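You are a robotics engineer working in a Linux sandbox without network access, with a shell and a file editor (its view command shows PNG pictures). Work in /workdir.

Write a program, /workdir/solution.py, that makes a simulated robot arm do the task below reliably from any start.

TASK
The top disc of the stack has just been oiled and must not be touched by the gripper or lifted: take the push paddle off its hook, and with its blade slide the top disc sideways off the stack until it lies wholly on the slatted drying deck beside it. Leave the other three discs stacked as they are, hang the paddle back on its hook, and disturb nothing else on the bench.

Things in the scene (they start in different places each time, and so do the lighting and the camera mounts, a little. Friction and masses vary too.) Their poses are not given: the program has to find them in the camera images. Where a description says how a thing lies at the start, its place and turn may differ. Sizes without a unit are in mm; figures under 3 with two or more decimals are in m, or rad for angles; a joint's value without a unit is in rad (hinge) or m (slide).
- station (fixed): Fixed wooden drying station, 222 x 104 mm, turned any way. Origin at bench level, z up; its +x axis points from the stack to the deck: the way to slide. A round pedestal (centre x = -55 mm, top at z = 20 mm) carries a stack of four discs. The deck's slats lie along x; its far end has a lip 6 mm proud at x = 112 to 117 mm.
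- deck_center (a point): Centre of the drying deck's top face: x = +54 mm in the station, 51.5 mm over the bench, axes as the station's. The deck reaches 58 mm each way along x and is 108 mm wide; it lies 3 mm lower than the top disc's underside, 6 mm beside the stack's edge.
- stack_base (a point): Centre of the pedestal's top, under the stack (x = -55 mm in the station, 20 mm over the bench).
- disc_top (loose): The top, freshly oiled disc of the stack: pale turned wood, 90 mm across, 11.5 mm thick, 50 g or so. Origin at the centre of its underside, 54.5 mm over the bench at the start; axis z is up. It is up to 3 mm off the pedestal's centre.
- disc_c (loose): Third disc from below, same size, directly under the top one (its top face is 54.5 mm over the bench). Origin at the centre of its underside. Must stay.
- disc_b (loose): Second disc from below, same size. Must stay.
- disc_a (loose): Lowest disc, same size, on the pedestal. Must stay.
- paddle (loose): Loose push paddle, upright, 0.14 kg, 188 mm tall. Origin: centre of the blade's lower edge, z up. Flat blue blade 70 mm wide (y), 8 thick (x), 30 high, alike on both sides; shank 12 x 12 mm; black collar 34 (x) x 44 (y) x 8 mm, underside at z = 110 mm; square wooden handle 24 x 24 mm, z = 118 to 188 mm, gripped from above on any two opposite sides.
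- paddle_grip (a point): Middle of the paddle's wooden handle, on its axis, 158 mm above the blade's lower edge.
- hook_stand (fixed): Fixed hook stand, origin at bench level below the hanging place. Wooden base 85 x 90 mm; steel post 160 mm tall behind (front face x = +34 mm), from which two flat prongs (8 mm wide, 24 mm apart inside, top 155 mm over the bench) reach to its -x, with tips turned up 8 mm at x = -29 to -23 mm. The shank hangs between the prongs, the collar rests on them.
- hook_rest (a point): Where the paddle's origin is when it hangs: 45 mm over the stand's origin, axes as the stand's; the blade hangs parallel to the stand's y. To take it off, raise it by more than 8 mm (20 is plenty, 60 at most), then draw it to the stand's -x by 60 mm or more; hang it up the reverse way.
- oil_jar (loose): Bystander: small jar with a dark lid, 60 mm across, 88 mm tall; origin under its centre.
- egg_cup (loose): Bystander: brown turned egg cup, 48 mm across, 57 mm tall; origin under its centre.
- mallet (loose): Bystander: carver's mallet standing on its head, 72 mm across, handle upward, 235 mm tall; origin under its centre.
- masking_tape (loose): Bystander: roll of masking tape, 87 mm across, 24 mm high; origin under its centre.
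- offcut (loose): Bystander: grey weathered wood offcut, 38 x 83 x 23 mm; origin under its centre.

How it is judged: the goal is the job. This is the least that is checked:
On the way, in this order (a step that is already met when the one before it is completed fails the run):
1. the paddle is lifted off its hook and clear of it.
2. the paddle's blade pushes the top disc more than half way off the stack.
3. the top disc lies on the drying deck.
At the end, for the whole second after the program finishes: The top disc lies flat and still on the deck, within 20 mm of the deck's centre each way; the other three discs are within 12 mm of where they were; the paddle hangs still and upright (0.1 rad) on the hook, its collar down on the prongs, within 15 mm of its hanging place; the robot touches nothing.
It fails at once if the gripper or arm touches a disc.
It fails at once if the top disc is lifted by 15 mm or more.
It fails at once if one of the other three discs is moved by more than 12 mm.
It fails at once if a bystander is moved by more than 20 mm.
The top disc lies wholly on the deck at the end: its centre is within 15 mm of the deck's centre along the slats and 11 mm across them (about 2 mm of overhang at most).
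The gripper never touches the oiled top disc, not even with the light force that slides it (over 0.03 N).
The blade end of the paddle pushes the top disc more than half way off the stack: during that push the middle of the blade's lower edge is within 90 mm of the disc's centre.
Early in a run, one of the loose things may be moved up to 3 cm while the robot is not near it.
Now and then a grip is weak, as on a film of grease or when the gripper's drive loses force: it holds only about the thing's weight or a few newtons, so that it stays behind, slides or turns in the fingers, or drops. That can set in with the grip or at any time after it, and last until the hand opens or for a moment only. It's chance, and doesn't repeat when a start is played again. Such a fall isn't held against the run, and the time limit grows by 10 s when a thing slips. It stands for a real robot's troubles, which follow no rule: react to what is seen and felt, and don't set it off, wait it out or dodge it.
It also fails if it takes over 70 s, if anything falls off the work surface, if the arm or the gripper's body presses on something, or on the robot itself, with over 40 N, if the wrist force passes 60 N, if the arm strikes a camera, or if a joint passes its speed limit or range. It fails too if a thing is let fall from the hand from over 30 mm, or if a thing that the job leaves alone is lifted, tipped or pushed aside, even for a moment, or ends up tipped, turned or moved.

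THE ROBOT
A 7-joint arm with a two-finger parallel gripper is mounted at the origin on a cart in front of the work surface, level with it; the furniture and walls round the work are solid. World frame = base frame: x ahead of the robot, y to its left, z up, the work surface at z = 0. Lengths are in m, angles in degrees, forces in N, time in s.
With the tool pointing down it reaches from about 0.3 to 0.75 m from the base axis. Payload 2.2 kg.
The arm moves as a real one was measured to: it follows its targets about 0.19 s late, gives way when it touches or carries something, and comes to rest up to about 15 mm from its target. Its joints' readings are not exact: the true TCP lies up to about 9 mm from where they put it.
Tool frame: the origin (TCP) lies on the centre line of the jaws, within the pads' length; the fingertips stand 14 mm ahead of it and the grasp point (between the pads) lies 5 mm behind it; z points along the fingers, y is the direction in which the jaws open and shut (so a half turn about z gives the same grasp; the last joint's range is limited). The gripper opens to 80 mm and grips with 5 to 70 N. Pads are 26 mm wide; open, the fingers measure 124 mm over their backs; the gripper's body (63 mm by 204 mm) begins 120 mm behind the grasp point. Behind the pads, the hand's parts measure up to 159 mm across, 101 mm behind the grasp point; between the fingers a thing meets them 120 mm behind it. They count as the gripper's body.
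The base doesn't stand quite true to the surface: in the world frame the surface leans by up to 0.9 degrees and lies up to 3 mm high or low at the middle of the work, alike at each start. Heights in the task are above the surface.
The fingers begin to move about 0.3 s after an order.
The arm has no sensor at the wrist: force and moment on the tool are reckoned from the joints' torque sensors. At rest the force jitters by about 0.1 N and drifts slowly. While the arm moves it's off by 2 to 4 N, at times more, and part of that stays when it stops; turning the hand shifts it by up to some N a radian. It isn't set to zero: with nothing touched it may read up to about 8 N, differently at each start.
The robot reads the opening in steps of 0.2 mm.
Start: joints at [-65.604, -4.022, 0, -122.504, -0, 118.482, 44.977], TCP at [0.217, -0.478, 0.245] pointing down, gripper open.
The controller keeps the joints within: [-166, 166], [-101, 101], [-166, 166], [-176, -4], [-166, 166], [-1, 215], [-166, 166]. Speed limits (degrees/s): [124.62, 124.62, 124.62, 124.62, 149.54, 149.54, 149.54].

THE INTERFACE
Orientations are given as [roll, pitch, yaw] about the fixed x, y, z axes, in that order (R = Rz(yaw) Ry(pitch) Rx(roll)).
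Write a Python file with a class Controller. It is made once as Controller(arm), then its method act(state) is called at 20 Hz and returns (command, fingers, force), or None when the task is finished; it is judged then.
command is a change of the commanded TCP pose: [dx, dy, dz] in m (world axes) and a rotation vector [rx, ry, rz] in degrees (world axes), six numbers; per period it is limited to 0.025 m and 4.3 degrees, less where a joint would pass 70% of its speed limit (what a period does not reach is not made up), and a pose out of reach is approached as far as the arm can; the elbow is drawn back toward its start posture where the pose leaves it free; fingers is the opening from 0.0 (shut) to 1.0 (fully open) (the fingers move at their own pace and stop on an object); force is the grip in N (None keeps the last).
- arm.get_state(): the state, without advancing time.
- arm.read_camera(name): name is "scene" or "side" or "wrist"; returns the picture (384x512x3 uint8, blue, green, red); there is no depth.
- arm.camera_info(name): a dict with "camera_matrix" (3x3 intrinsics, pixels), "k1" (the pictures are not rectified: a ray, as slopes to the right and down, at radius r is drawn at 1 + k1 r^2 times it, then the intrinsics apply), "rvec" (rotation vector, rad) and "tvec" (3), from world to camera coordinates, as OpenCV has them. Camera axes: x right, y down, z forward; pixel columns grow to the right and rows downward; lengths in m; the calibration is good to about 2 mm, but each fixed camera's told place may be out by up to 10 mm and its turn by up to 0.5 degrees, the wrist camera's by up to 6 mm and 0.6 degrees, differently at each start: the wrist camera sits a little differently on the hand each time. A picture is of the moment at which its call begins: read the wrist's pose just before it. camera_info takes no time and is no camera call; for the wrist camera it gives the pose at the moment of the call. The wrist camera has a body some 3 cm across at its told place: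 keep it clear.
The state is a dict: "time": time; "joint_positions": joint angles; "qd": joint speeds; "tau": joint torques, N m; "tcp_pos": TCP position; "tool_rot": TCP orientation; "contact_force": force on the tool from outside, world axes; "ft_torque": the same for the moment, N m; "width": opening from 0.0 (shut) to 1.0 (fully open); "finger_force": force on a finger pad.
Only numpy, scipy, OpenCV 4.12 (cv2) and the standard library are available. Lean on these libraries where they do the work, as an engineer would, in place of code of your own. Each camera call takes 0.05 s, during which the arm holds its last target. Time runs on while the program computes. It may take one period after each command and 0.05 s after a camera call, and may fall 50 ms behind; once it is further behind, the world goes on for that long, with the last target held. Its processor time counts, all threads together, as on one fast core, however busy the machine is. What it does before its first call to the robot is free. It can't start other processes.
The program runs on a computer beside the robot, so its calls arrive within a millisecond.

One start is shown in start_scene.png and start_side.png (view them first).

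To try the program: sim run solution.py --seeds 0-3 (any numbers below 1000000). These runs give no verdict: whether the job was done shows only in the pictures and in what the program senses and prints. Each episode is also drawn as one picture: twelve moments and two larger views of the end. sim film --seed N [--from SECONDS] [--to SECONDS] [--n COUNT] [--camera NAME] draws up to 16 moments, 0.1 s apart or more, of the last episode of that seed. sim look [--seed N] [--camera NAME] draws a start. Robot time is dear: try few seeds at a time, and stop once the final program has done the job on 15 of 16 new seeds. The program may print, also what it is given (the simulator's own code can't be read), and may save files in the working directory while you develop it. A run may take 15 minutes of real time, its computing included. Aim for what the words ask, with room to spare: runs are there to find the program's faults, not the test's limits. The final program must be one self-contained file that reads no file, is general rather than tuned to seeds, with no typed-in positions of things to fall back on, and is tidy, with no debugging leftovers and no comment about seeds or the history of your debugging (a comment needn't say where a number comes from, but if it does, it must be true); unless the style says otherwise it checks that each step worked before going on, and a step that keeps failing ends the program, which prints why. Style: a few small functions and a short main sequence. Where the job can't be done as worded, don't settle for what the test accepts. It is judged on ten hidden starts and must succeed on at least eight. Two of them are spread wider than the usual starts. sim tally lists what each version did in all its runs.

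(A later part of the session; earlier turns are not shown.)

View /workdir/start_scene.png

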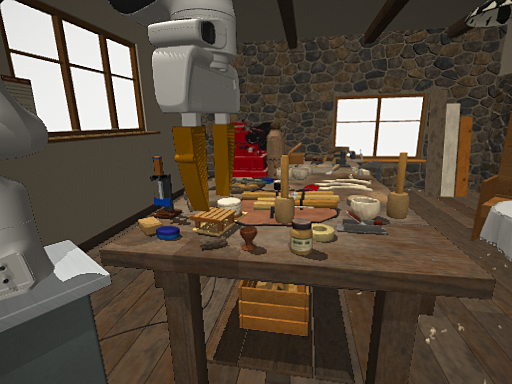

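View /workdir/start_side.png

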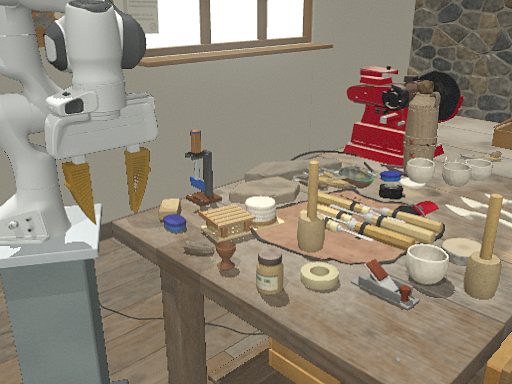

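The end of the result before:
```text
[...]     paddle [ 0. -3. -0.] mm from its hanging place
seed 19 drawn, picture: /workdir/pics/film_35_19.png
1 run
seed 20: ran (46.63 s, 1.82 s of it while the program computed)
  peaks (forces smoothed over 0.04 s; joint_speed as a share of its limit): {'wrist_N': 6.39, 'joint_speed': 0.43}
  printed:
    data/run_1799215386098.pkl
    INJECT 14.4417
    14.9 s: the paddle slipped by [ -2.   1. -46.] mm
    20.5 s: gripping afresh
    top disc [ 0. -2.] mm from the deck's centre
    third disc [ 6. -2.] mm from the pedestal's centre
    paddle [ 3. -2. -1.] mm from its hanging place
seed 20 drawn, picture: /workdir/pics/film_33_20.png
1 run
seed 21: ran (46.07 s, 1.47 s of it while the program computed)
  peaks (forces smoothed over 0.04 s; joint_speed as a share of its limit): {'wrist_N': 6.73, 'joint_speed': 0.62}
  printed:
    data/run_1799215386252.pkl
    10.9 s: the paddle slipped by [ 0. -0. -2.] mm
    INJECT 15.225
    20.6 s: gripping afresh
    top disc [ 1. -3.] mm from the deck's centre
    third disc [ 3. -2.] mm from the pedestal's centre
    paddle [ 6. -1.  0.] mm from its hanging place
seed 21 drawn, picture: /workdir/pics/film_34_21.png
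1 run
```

```bash
cd /workdir; python3 -c "
from dev.an import *
L=load('386064'); watch(L,9,13.5); ticks(L,9,14,3)
L=load('386072'); ticks(L,22.6,29,4)
L=load('386252'); watch(L,9,12); ticks(L,10,11.5,2); ticks(L,15,21,8)
" | cut -c1-190; sim film --seed 19 --from 22 --to 32 --n 12 --camera wrist
```

```text
10 9.06 close_on 0.82 [-0.4  0.7 -0.  -0.2 -0.   0.1] [477.   84.9  49. ]
11 9.06 close_on 0.96 [-0.2 -0.1 -2.9  0.1 -0.  -0. ] [477.1  84.7  46.2]
12 9.06 close_on 0.95 [-0.3 -0.  -2.6  0.  -0.1 -0.1] [477.1  84.7  46.5]
13 9.06 close_on 0.97 [-0.  -0.8 -4.7  0.3 -0.   0.1] [477.1  84.5  44.4]
14 9.06 close_on 0.97 [-0.1 -0.6 -4.1  0.2 -0.   0. ] [477.1  84.6  45. ]
15 9.06 close_on 0.97 [-0.  -0.7 -4.6  0.3 -0.   0.1] [477.2  84.6  44.5]
16 9.39 watch_paddle 0.97 [-0.  -0.7 -4.7  0.4 -0.   0.1] [477.   84.7  44.3]
17 9.64 watch_paddle 0.96 [ 0.  -0.7 -4.6  0.3  0.   0.2] [475.1  84.3  45.6]
18 9.79 watch_paddle 0.88 [  0.3  -0.7 -10.5   0.9  -0.2   0.1] [478.   85.   47.2]
19 9.94 watch_paddle 0.88 [  0.   -0.6 -18.5   0.3  -0.3   0.2] [479.6  84.3  49.9]
20 9.94 watch_paddle 0.87 [  0.1  -0.8 -19.5   0.4  -0.3   0.2] [479.6  84.2  49. ]
21 10.09 watch_paddle 0.89 [ -0.5  -0.8 -24.1   0.    0.1   0.3] [479.5  84.7  52. ]
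22 10.24 watch_paddle 0.87 [ -0.2  -0.8 -27.6  -0.   -0.3   0.2] [479.7  83.9  50.5]
23 10.39 watch_paddle 0.88 [ -0.1  -0.8 -28.4   0.   -0.2   0.2] [479.7  83.8  49.9]
24 10.54 watch_paddle 0.88 [ -0.1  -0.8 -28.4  -0.   -0.3   0.2] [479.7  83.8  49.9]
25 10.69 watch_paddle 0.85 [  0.2  -0.8 -29.8   0.3  -0.4   0.1] [479.6  83.7  47.6]
26 10.84 watch_paddle 0.91 [  0.7  -0.8 -31.8   0.8  -0.4   0.1] [478.7  83.7  44.1]
27 10.99 watch_paddle 0.82 [  0.9  -0.8 -32.5   1.4  -0.6   0. ] [477.4  83.8  41.4]
28 11.14 watch_paddle 0.78 [  1.3  -0.8 -32.5   1.8  -0.6   0. ] [476.2  84.1  39.6]
29 11.24 watch_paddle 0.72 [  1.3  -0.8 -31.6   1.8  -0.6   0.1] [476.2  84.3  39.4]
30 11.39 watch_paddle 0.73 [  1.4  -0.8 -30.4   1.8  -0.5  -0. ] [476.1  84.3  38.6]
31 11.54 watch_paddle 0.82 [  1.   -0.9 -29.4   0.9   0.2   0.1] [475.6  85.1  43. ]
32 11.69 watch_paddle 0.81 [  0.2  -0.9 -29.5  -0.4   0.2   0.1] [475.7  84.2  47.3]
33 11.84 watch_paddle 0.83 [ -0.1  -0.9 -29.5  -0.8   0.1   0.1] [475.7  84.   48.6]
34 11.99 watch_paddle 0.84 [ -0.2  -0.9 -29.5  -0.8   0.1   0.1] [475.7  84.   48.7]
35 12.14 watch_paddle 0.81 [ -0.2  -0.9 -29.5  -0.8   0.2   0.2] [475.7  84.1  48.6]
36 12.29 watch_paddle 0.84 [ -0.1  -0.9 -29.4  -0.7   0.1   0.2] [475.8  84.1  48.4]
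37 12.44 watch_paddle 0.86 [  0.1  -0.8 -28.5  -0.1  -0.    0.2] [476.3  84.5  47.7]
38 12.59 watch_paddle 0.90 [  0.6  -0.8 -28.4   0.4  -0.3   0.2] [476.3  84.3  45. ]
39 12.74 watch_paddle 0.86 [  0.9  -0.8 -28.2   0.9  -0.4   0.1] [476.1  84.2  42.8]
40 12.79 watch_paddle 0.86 [  0.8  -0.8 -27.9   0.9  -0.5   0.1] [476.   84.1  42.5]
41 12.94 watch_paddle 0.82 [  0.9  -0.8 -27.    1.4  -0.6   0. ] [475.9  84.7  41.9]
42 13.09 watch_paddle 0.77 [  0.2  -0.9 -25.8   0.1   0.1   0.1] [474.7  85.   47.3]
43 13.24 watch_paddle 0.81 [ -0.6  -0.9 -23.3  -0.4  -0.2   0.2] [476.7  85.1  54.3]
44 13.39 watch_paddle 0.81 [ -0.9  -0.9 -23.   -0.6  -0.5   0.2] [477.2  84.8  55.6]
9.06 ['move:457', 'glide:440'] [474.8  86.3 189.1] [ 0.3  0.1  1.3 -0.  -0.1 -0. ] trim [ 1.4 -1.3  6.1] F [ 1.4 -4.7 -0.3] 21.8 50.0
9.54 ['move:457', 'glide:440'] [474.4  86.2 189.1] [ -0.6  -0.2 -11.8  -0.   -0.2   0.1] trim [ 1.4 -1.3  5.5] F [ 1.8 -5.1 -0.5] 21.8 50.0
9.74 ['move:457', 'glide:440'] [474.5  86.2 194.6] [ -0.9  -0.5 -20.6  -0.2   0.1   0.2] trim [ 1.7 -1.2  6.8] F [-0.6 -4.4 -0.4] 24.0 0.0
9.94 ['move:464', 'wait:420'] [478.3  86.7 208.4] [ 2.9  0.1 -6.8 -0.2  0.2  0.1] trim [ 0.9 -1.3  9.1] F [ 0.4 -4.2  0.4] 24.3 0.1
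10.19 ['set_down:517', 'touch_down:501'] [478.9  86.9 217.7] [ 3.5  0.3  3.7 -0.2  0.   0.1] trim [-0.8 -1.4  9.2] F [ 0.9 -3.7 -0.5] 24.3 0.1
10.39 ['set_down:517', 'touch_down:501'] [478.7  86.8 218.3] [ 3.2  0.1  8.2 -0.1  0.   0. ] trim [-2.3 -1.4  9.2] F [ 0.8 -3.3  0.1] 24.3 0.0
10.64 ['set_down:517', 'touch_down:501'] [478.2  86.7 217.7] [ 2.7  0.  11.6 -0.1  0.1 -0. ] trim [-3.4 -1.5  9.2] F [ 0.9 -3.   0.2] 24.3 0.2
10.84 ['set_down:517', 'touch_down:501'] [476.4  86.  215.8] [ 1.  -0.6 13.6 -0.1  0.3 -0.1] trim [-3.9 -1.4  9.2] F [ 1.4 -2.2  1.2] 24.3 0.2
11.09 ['set_down:517', 'touch_down:501'] [473.2  85.5 212.6] [-2.2 -1.1 14.2 -0.2  0.7 -0. ] trim [-3.6 -1.1  9.2] F [ 3.  -3.9  2.2] 24.3 0.3
11.34 ['move:457', 'glide:440'] [472.6  85.4 209.5] [-2.8 -1.4 -5.2 -0.1  0.5 -0.1] trim [-2.5 -0.6  9.4] F [ 2.1 -4.1  1.9] 24.3 0.3
11.54 ['move:464', 'wait:420'] [473.8  86.2 212.4] [-1.7 -0.6 -2.3 -0.   0.   0. ] trim [-1.5 -0.2 10.2] F [-0.1 -4.6 -1. ] 24.3 0.1
11.79 ['set_down:517', 'touch_down:501'] [475.1  87.5 217.9] [-0.3  0.7  4.5  0.1 -0.6  0.1] trim [-1.3 -0.4  9.8] F [ 0.3 -4.7 -0.6] 24.3 0.1
11.99 ['set_down:517', 'touch_down:501'] [475.2  87.4 218.1] [-0.2  0.6  8.6  0.1 -0.6  0.1] trim [-1.2 -0.7  9.8] F [ 0.2 -4.7 -0.5] 24.3 0.1
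12.24 ['set_down:517', 'touch_down:501'] [475.2  87.2 218. ] [-0.2  0.4 12.4  0.1 -0.6  0. ] trim [-1.1 -0.9  9.8] F [ 0.5 -5.  -0.4] 24.3 0.1
12.44 ['set_down:517', 'touch_down:501'] [474.8  86.9 216.2] [-0.6  0.1 14.5  0.1 -0.4 -0. ] trim [-1.  -1.   9.8] F [ 0.1 -3.5  1.4] 24.3 0.0
12.69 ['set_down:517', 'touch_down:501'] [473.8  86.2 211.7] [-1.6 -0.6 13.9  0.1  0.1 -0.1] trim [-0.6 -0.9  9.8] F [ 0.4 -2.9  0. ] 24.3 0.2
12.94 ['move:464', 'wait:420'] [473.1  86.  208.8] [-2.2 -0.8 -6.  -0.   0.6 -0.1] trim [ 0.3 -0.5 10.5] F [ 1.7 -4.5  0.8] 24.3 0.4
13.19 ['move:464', 'wait:420'] [476.8  87.7 216.5] [1.5 0.9 1.6 0.  0.2 0. ] trim [ 0.3 -0.7 10.6] F [-0.4 -5.2 -0.6] 24.3 0.1
13.39 ['set_down:517', 'touch_down:501'] [477.6  88.2 218.6] [2.2 1.4 6.3 0.1 0.  0. ] trim [-0.7 -1.2 10.2] F [-1.4 -5.4 -1. ] 24.3 0.1
13.64 ['set_down:517', 'touch_down:501'] [477.6  88.1 218.6] [ 2.3  1.3 10.2  0.1  0.   0. ] trim [-1.7 -1.8 10.2] F [-1.6 -5.3 -0.6] 24.3 0.1
13.84 ['set_down:517', 'touch_down:501'] [477.3  88.  218.2] [ 2.   1.1 13.8  0.1  0.  -0. ] trim [-2.3 -2.2 10.2] F [-1.5 -5.1 -0.2] 24.3 0.1
22.61 ['move:457', 'glide:440'] [612.7 -55.1 205.7] [ 9.4 12.1  0.2 -0.3  0.1  0.2] trim [-4.6  0.1  6.6] F [-0.5 -2.1 -0.2] 21.8 50.0
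22.86 ['move:457', 'glide:440'] [602.6 -69.5 205.6] [ 9.3 12.   0.4 -0.   0.1  0. ] trim [-5.4 -0.2  6.6] F [0.2 1.  0.3] 21.8 50.0
23.11 ['move:457', 'glide:440'] [591.7 -84.5 205.6] [ 8.1 10.9  0.8  0.1  0.1 -0. ] trim [-5.7  0.1  6.3] F [-0.5 -0.9  0.7] 24.0 1.4
23.69 ['move:457', 'glide:440'] [579.2 -98.3 205.6] [-2.5 -0.2 -1.   0.5 -0.7  0.3] trim [-4.7  0.2  5.8] F [ 0.4 -0.3  1.1] 24.3 1.0
23.99 ['move:457', 'glide:440'] [579.  -98.5 205.7] [-2.8 -0.4 -1.3  0.6 -0.9  0.3] trim [-3.1  0.5  6.1] F [ 0.4 -0.6  1. ] 24.3 0.6
24.29 ['move:457', 'glide:440'] [579.  -98.5 205.7] [-2.8 -0.4 -1.3  0.6 -0.9  0.3] trim [-1.4  0.8  6.9] F [ 0.5 -0.6  0.8] 24.3 0.6
24.59 ['move:457', 'glide:440'] [579.9 -98.1 207.3] [-0.1  2.6  0.3  0.6 -0.9  0.4] trim [-0.   0.9  7.3] F [ 0.3 -1.1  1.4] 24.3 0.0
24.89 ['move:464', 'wait:420'] [579.5 -98.1 209.6] [ 5.5 11.1  2.8  0.6 -0.7  0.4] trim [ 0.1 -0.7  5.9] F [ 1.  -1.3  1.2] 24.3 0.1
25.19 ['move:464', 'wait:420'] [ 577.6 -103.4  209.5] [ 3.5  5.8  2.6  0.4 -0.4  0.1] trim [-1.5 -3.7  4.7] F [-0.2  1.6  4.4] 24.3 2.9
25.49 ['set_down:517', 'touch_down:501'] [ 576.8 -105.6  209.4] [ 2.8  3.6  7.8  0.2 -0.3  0.1] trim [-3.2 -6.2  4.7] F [-0.7  2.1  4.5] 24.3 3.0
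25.79 ['set_down:517', 'touch_down:501'] [ 576.4 -107.7  209.4] [ 2.3  1.5 13.   0.1 -0.3 -0. ] trim [-4.4 -7.2  4.7] F [-0.5  1.2  5. ] 24.3 3.4
26.09 ['set_down:517', 'touch_down:501'] [ 576.2 -108.2  209.1] [ 2.2  1.  17.9  0.  -0.2 -0. ] trim [-5.  -7.5  4.7] F [-0.7  1.3  7.5] 24.3 4.2
26.39 ['set_down:517', 'touch_down:501'] [ 576.1 -108.5  208.9] [ 2.1  0.7 22.8  0.  -0.2 -0. ] trim [-5.5 -7.7  4.7] F [-0.7  1.   9.7] 24.3 4.7
26.69 ['set_fingers:471', 'wait:420'] [ 575.8 -108.6  209.4] [ 1.7  0.6  0.7  0.  -0.1 -0. ] trim [-5.5 -7.7  4.7] F [-0.   0.   3.1] 24.3 2.9
26.89 ['set_down:521', 'set_fingers:474'] [ 572.  -111.2  209.2] [-2.1 -2.1  0.5 -0.2  0.6 -0. ] trim [-5.5 -7.7  4.7] F [-0.5 -0.9  1.6] 26.5 0.0
27.09 ['set_down:521', 'set_fingers:474'] [ 571.1 -112.5  209.1] [-2.9 -3.4  0.3 -0.2  0.7 -0.1] trim [-5.5 -7.7  4.7] F [-0.6 -1.   1.6] 39.3 0.0
27.29 ['move:457', 'glide:440'] [ 571.  -113.1  209.1] [-2.3 -5.2  4.3 -0.3  1.2 -0.3] trim [-4.1 -6.   4.5] F [-0.9 -1.2  1.6] 40.0 0.0
27.49 ['move:457', 'glide:440'] [ 571.3 -113.2  208. ] [-1.1 -6.9  8.3 -0.4  1.8 -0.4] trim [-2.5 -3.4  3.6] F [-0.5 -0.6  1.6] 40.0 0.0
27.69 ['move:457', 'glide:440'] [ 572.2 -112.8  201. ] [-0.1 -6.5  1.3 -0.5  1.1 -0.4] trim [-2.3 -0.2  2.1] F [-0.7  0.2  2.1] 40.0 0.0
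27.89 ['move:457', 'glide:440'] [ 572.7 -111.   197.1] [ 0.4 -4.6 -2.6 -0.6  0.5 -0.2] trim [-2.4  3.1  3.1] F [-1.2 -1.4  3.2] 40.0 0.0
28.09 ['move:457', 'glide:440'] [ 572.3 -108.9  198. ] [-0.  -2.5 -1.8 -0.6  0.1  0. ] trim [-2.5  5.   4.5] F [-1.6 -1.4  2.7] 40.0 0.0
28.29 ['set_fingers:471', 'wait:420'] [ 571.6 -107.   200.2] [-0.7 -0.6  0.5 -0.4 -0.1 -0.1] trim [-2.5  5.3  4.7] F [-2.4 -2.   1.6] 40.0 0.0
28.49 ['set_fingers:471', 'wait:420'] [ 571.6 -105.8  200.9] [-0.7  0.5  1.2 -0.2 -0.3 -0.2] trim [-2.5  5.3  4.7] F [-1.6 -3.2  1.7] 40.0 0.0
28.69 ['close_on:482', 'set_fingers:474'] [ 571.7 -105.3  200.9] [-0.6  1.1  1.2 -0.1 -0.3 -0.2] trim [-2.5  5.3  4.7] F [-1.7 -4.2  1.9] 24.5 1.1
9 10.16 close_on 0.96 [-0.1  0.3 -2.9  0.4 -0.4  0.3] [ 459.1 -352.7   47.2]
10 10.16 close_on 0.99 [ 0.1 -0.2 -4.5  0.6 -0.4  0.5] [ 459.1 -352.8   45.6]
11 10.16 close_on 0.96 [ 0.2 -0.4 -5.1  0.6 -0.3  0.6] [ 459.1 -352.8   45. ]
12 10.16 close_on 0.91 [-0.2  0.4 -2.3  0.3 -0.5  0.3] [ 459.  -352.7   47.8]
13 10.16 close_on 0.96 [-0.1  0.2 -3.   0.4 -0.4  0.3] [ 459.  -352.7   47.2]
14 10.16 close_on 0.99 [ 0.1 -0.  -4.   0.6 -0.4  0.6] [ 459.3 -352.7   46.1]
15 10.47 watch_paddle 0.93 [ 0.3 -0.  -3.8  0.5 -0.3  0.7] [ 459.  -352.7   46.3]
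16 10.62 watch_paddle 0.93 [ 0.3 -0.  -4.1  0.5 -0.2  0.8] [ 459.1 -352.7   46.1]
17 10.88 watch_paddle 0.95 [-0.  -0.  -6.1  0.5 -0.5  0.7] [ 457.9 -351.8   50.8]
18 11.12 watch_paddle 0.92 [-0.  -0.  -6.1  0.5 -0.5  0.7] [ 459.7 -353.4   65.9]
19 11.38 watch_paddle 0.92 [-0.  -0.  -6.1  0.5 -0.5  0.7] [ 459.3 -353.1   70.9]
20 11.62 watch_paddle 0.94 [ 0.  -0.  -6.1  0.5 -0.5  0.7] [ 459.6 -352.1   72.8]
21 11.88 watch_paddle 0.93 [-0.  -0.  -6.1  0.5 -0.5  0.7] [ 460.  -351.8   74. ]
10.01 ['close_on:482', 'set_fingers:474'] [ 456.9 -350.7  190.2] [ 1.9 -1.5  2.   0.   0.1  0. ] trim [ 1.2 -5.9  4.1] F [-2.6  2.2 -0.5] 29.6 0.0
10.11 ['close_on:482', 'set_fingers:474'] [ 456.7 -350.7  190.1] [ 1.8 -1.4  1.9  0.1  0.2  0. ] trim [ 1.2 -5.9  4.1] F [-2.9  2.5  1.8] 21.8 50.0
10.47 ['move:457', 'glide:440'] [ 456.7 -350.7  190.1] [ 1.6 -1.4 -1.9  0.   0.1  0.2] trim [ 0.7 -5.5  3.7] F [-2.8  2.2 -0.3] 23.6 5.2
10.62 ['move:457', 'glide:440'] [ 456.7 -350.7  190.1] [  1.2  -1.3 -12.   -0.1  -0.2   0.6] trim [ 0.2 -5.1  3.3] F [-2.5  2.  -1. ] 23.6 5.2
10.78 ['move:457', 'glide:440'] [ 456.7 -350.7  192.9] [  0.8  -1.3 -20.7  -0.2  -0.3   1.1] trim [-0.3 -4.7  4.2] F [-2.3  1.5 -1.8] 21.6 50.0
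10.88 ['move:457', 'glide:440'] [ 456.6 -350.7  196.9] [  0.6  -1.2 -19.5   0.   -0.1   1.2] trim [-0.6 -4.3  5.8] F [-3.2  1.5 -2.3] 21.6 50.0
11.03 ['move:457', 'glide:440'] [ 458.1 -351.9  207.1] [  2.   -2.4 -10.9   0.2   0.2   1.2] trim [-0.9 -3.9  7.6] F [-4.2  1.6 -1.3] 21.6 50.0
11.12 ['move:457', 'glide:440'] [ 459.  -352.8  212. ] [ 3.  -3.3 -6.2  0.1  0.1  1.2] trim [-1.7 -3.1  9. ] F [-3.8  1.  -1.3] 21.6 50.0
11.28 ['move:457', 'glide:440'] [ 458.9 -352.9  215.9] [ 2.8 -3.5 -2.3  0.2  0.1  1. ] trim [-2.5 -2.   9.7] F [-2.7  1.7 -1.4] 21.6 50.0
11.38 ['move:457', 'glide:440'] [ 458.6 -352.6  217. ] [ 2.5 -3.1 -1.2  0.2  0.1  0.8] trim [-3.3 -1.1 10.2] F [-2.   2.  -2.3] 21.6 50.0
15.38 ['move:457', 'glide:440'] [ 409.4 -281.   335.2] [-15.2 -29.5   1.   -0.2   0.2 -17.8] trim [-0.1 -0.7  6.9] F [-3.5 -1.9 -2.1] 21.6 50.0
15.97 ['move:457', 'glide:440'] [ 453.1 -198.3  334.1] [-11.7 -39.4  -1.6  -0.8   0.7 -34.2] trim [-0.6  5.   7. ] F [-2.3 -0.2 -0.9] 23.8 1.9
16.57 ['move:457', 'glide:440'] [ 479.4 -122.1  334.5] [ -4.7  -7.7  -1.9  -1.3   0.8 -25.6] trim [-1.9  6.8  9. ] F [-3.1 -2.5 -1.2] 23.8 1.9
17.18 ['move:457', 'glide:440'] [ 482.4 -110.6  330.4] [-2.5  1.9 60.6 -0.8  1.3  1.7] trim [-0.8  3.5  7.3] F [-3.2 -0.3  1.6] 23.8 1.9
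17.77 ['move:457', 'glide:440'] [ 481.1 -112.4  226.5] [-3.8  0.1 -1.4 -0.1  1.6  2.8] trim [1.4 3.4 1.8] F [-1.5 -0.8 -1.1] 23.8 1.9
18.52 ['set_down:517', 'touch_down:501'] [ 485.3 -113.   224.6] [ 0.4 -0.5  4.5  0.1  0.5  2.3] trim [2.6 3.8 2.7] F [-2.5 -2.5 -1.4] 23.8 1.9
19.12 ['set_down:517', 'touch_down:501'] [ 483.9 -112.2  215.3] [-1.   0.3  5.6  0.   0.   0.7] trim [3.1 3.8 2.7] F [-1.5 -1.2 -0.6] 23.8 1.9
19.72 ['set_down:517', 'touch_down:501'] [ 484.2 -112.1  205.6] [-0.7  0.4  6.3  0.  -0.1 -0.1] trim [4.4 3.3 2.7] F [-1.  -1.2  0.8] 23.8 1.9
20.32 ['set_down:517', 'touch_down:501'] [ 485.5 -112.   197.1] [ 0.6  0.5  8.2  0.1 -0.1 -0.1] trim [4.3 2.8 2.7] F [-3.2 -1.6  2.8] 23.8 1.9
20.87 ['set_fingers:471', 'wait:420'] [ 486.5 -112.3  196.7] [ 1.6  0.2 -0.2  0.1 -0.4 -0.1] trim [4.1 2.7 2.7] F [-3.4 -1.8  2.1] 23.8 1.9
picture: /workdir/pics/part_1_19.png
```

View /workdir/pics/part_1_19.png

```bash
cd /workdir; python3 -c "
from dev.an import *
L=load('386072'); watch(L,22.6,29.5)
L=load('386098'); watch(L,14.3,15.5);fits(L,False)
for f in L['fits']: pass
ims=[]
L=load('386064'); ks=[16,21,24,28,32,44]; sheet(L,ks,6,(130,330,210,350),3); a=cv2.imread('m0.png')
L=load('386098'); ks=[k for k,f in enumerate(L['fits']) if f['by']=='watch_paddle' and 15.5<f['t']<20.5][::4][:5]+[k for k,f in enumerate(L['fits']) if f['name']=='STACKED_DISC']; sheet(L,ks,6,(130,330,210,350),3); b=cv2.imread('m0.png'); cv2.imwrite('m0.png',np.vstack([a,b]))
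" | cut -c1-190
```

View /workdir/m0.png

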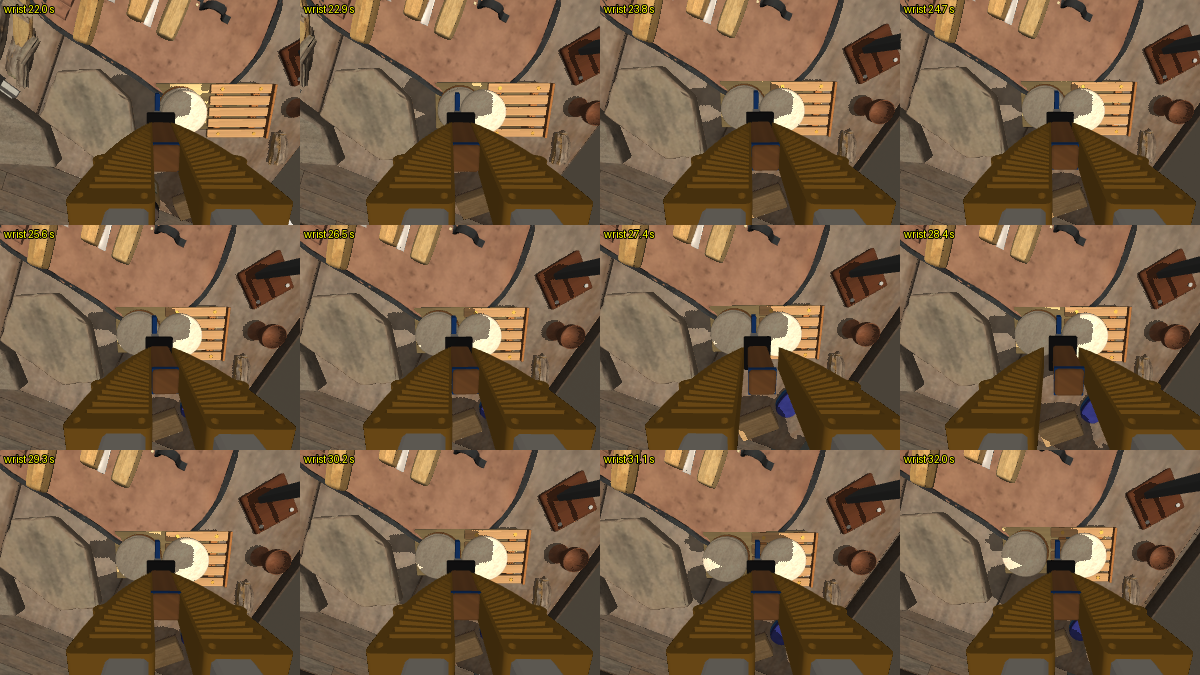

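```text
67 22.76 watch_paddle 0.81 [ 0.1 -3.6 -4.6  0.3 -0.2 -0. ] [603.4 -61.2  61.2]
68 23.01 watch_paddle 0.75 [ 0.3 -3.6 -4.7  0.4  0.3  0.1] [593.4 -75.2  60.9]
69 23.16 watch_paddle 0.59 [-0.2 -3.6 -5.7  0.9  0.5  0.2] [588.3 -83.9  60.1]
70 23.16 watch_paddle 0.67 [  0.4  -4.  -11.4  -1.8   0.7   0.2] [582.4 -79.9  54.6]
71 23.16 watch_paddle 0.58 [-0.2 -3.6 -5.8  0.9  0.5  0.2] [588.5 -83.9  60. ]
72 23.16 watch_paddle 0.73 [-0.3 -3.6 -5.9  0.8  0.8  0.3] [588.7 -83.2  60. ]
73 23.54 watch_paddle 0.72 [-0.2 -3.6 -7.   0.9  0.8  0.3] [579.  -94.2  58.8]
74 23.69 watch_paddle 0.75 [-0.2 -3.6 -7.3  1.1  1.1  0.5] [579.4 -94.2  58.4]
75 23.84 watch_paddle 0.72 [-0.2 -3.6 -7.1  0.9  0.9  0.4] [578.5 -94.6  58.7]
76 23.99 watch_paddle 0.73 [-0.2 -3.6 -7.1  1.   0.8  0.4] [578.5 -94.7  58.7]
77 24.14 watch_paddle 0.72 [-0.2 -3.6 -7.2  1.   0.9  0.4] [578.7 -94.7  58.6]
78 24.29 watch_paddle 0.73 [-0.2 -3.6 -7.2  1.   0.9  0.4] [578.6 -94.7  58.7]
79 24.44 watch_paddle 0.69 [-0.2 -3.6 -7.4  1.1  0.9  0.5] [579.1 -94.7  58.6]
80 24.59 watch_paddle 0.72 [-0.3 -3.6 -6.4  0.4  0.4  0.3] [577.7 -94.2  60.9]
81 24.74 watch_paddle 0.71 [-0.4 -3.6 -7.6  0.   0.1  0.3] [576.9 -94.   61.6]
82 24.89 watch_paddle 0.64 [-0.3 -3.5 -9.1  0.4  0.4  0.3] [577.  -94.3  60.6]
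83 25.04 watch_paddle 0.62 [-0.8 -3.5 -9.1  0.4  1.3  0.4] [576.9 -95.1  60.5]
84 25.19 watch_paddle 0.61 [-0.9 -3.5 -9.1  0.5  1.4  0.4] [576.2 -97.7  60.5]
85 25.34 watch_paddle 0.62 [-0.8 -3.5 -9.1  0.5  1.4  0.4] [575.5 -99.3  60.4]
86 25.49 watch_paddle 0.63 [-0.9 -3.5 -9.1  0.4  1.5  0.4] [ 575.2 -100.3   60.4]
87 25.64 watch_paddle 0.64 [-1.  -3.5 -9.1  0.4  1.6  0.4] [ 575.  -101.2   60.4]
88 25.79 watch_paddle 0.67 [-1.  -3.5 -9.   0.4  1.6  0.4] [ 574.8 -102.3   60.4]
89 25.94 watch_paddle 0.65 [-1.1 -3.5 -8.9  0.3  1.7  0.5] [ 574.7 -102.4   60.4]
90 26.09 watch_paddle 0.64 [-1.1 -3.5 -8.8  0.3  1.7  0.6] [ 574.6 -102.6   60.4]
91 26.24 watch_paddle 0.63 [-1.1 -3.5 -8.7  0.4  1.7  0.6] [ 574.6 -102.7   60.4]
92 26.39 watch_paddle 0.65 [-1.2 -3.5 -8.5  0.2  1.8  0.6] [ 574.4 -102.5   60.5]
93 26.49 watch_paddle 0.64 [-1.2 -3.5 -8.4  0.3  1.8  0.6] [ 574.5 -102.5   60.4]
94 28.79 close_on 0.94 [ 0.2 -1.9 -5.8  1.5 -0.1  0.2] [ 573.5 -106.7   55.2]
95 28.79 close_on 0.79 [-0.5 -0.1 -1.1 -0.  -0.4  0.1] [ 571.9 -105.6   59.8]
96 28.79 close_on 0.84 [-0.1 -1.1 -3.7  0.7 -0.2  0. ] [ 572.6 -106.    57.2]
97 28.79 close_on 0.85 [-0.3 -0.5 -2.3  0.3 -0.3  0. ] [ 572.2 -105.8   58.6]
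98 28.79 close_on 0.84 [-0.1 -1.2 -4.   0.8 -0.2  0. ] [ 572.8 -106.1   56.9]
99 28.79 close_on 0.94 [ 0.2 -2.  -6.1  1.6 -0.1  0.2] [ 573.7 -106.9   54.9]
100 29.12 watch_paddle 0.94 [ 0.2 -2.  -6.1  1.7 -0.1  0.2] [ 573.7 -106.9   54.8]
101 29.38 watch_paddle 0.94 [ 0.2 -2.  -6.1  1.6 -0.1  0.2] [ 573.  -105.9   55. ]
30 14.54 watch_paddle 0.95 [-0.1 -1.9 -6.1  0.4 -0.1  0.8] [ 476.5 -362.5  193.2]
31 14.79 watch_paddle 0.89 [ 0.3 -1.9 -6.   0.4  0.2  0.7] [ 513.1 -307.6  190.7]
32 14.94 watch_paddle 0.25 [-0.  -2.   0.6 -3.9  0.3  0.8] [ 534.8 -258.6  197.4]
33 14.94 watch_paddle 0.95 [ -0.2  -1.6 -54.3   0.5   0.3   0.9] [ 536.9 -268.9  142. ]
34 14.94 watch_paddle 0.96 [ -0.2  -1.6 -54.5   0.5   0.3   0.9] [ 536.9 -269.   141.8]
35 14.94 watch_paddle 0.26 [-0.  -2.3 -3.4 -7.   0.6  0.9] [ 534.2 -250.9  194.1]
36 14.94 watch_paddle 0.96 [ -0.4  -1.  -52.4   0.4   0.5   0.6] [ 537.7 -269.3  143.9]
37 15.34 watch_paddle 0.96 [ -0.4  -1.  -52.5   0.4   0.4   0.5] [ 559.3 -232.8  141.5]
1 2.15 survey STATION 0.96 [-0.1  0.3 -0.   0.1  0.   0.3] 
2 2.15 survey LOADED_STAND 0.79 [-1.3  1.9  3.6 -0.1  0.2  0. ] 
3 3.86 survey STATION 0.88 [-0.2  1.6  2.4 -0.  -0.1  0.3] 
4 7.67 inspect_hook STAND 0.90 [ 8.2  1.8  3.9 -0.6  0.   0.3] 
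7 7.67 inspect_hook PADDLE 0.91 [ 0.6  1.2 -0.3 -0.1 -0.5  0.1] [  -0.3   -8.2  -82.1   -1.6    1.1 -179.7]
11 10.46 close_on PADDLE 0.96 [-1.  -1.5  2.5 -0.3  0.2  0.6] [ 0.  -2.1 -6.5  0.4 -0.   0.6]
50 18.44 gauge_deck DECK 0.83 [-0.8  3.1  0.9  0.  -0.   0. ] 
66 23.98 close_on PADDLE 0.94 [ 1.8 -1.7 -0.1 -0.7 -0.7  0.1] [-0.1 -2.9  2.9  1.   0.   0.1]
100 32.27 find_disc DISC 0.96 [ 1.6 -1.8  0.1  0.   0.   0. ] 
108 32.42 find_disc STACKED_DISC 0.96 [ 5.6  2.5 -0.1  0.   0.  -0. ] 
151 45.12 inspect_hook STAND 0.90 [ 0.1 -0.1 -0.3  0.   0.2 -0.1] 
154 45.12 inspect_hook PADDLE 0.91 [ 1.3 -3.4 -0.6 -0.3 -0.8 -0.2] [ -1.1   1.  -90.6   1.3   0.2 179.7]
```

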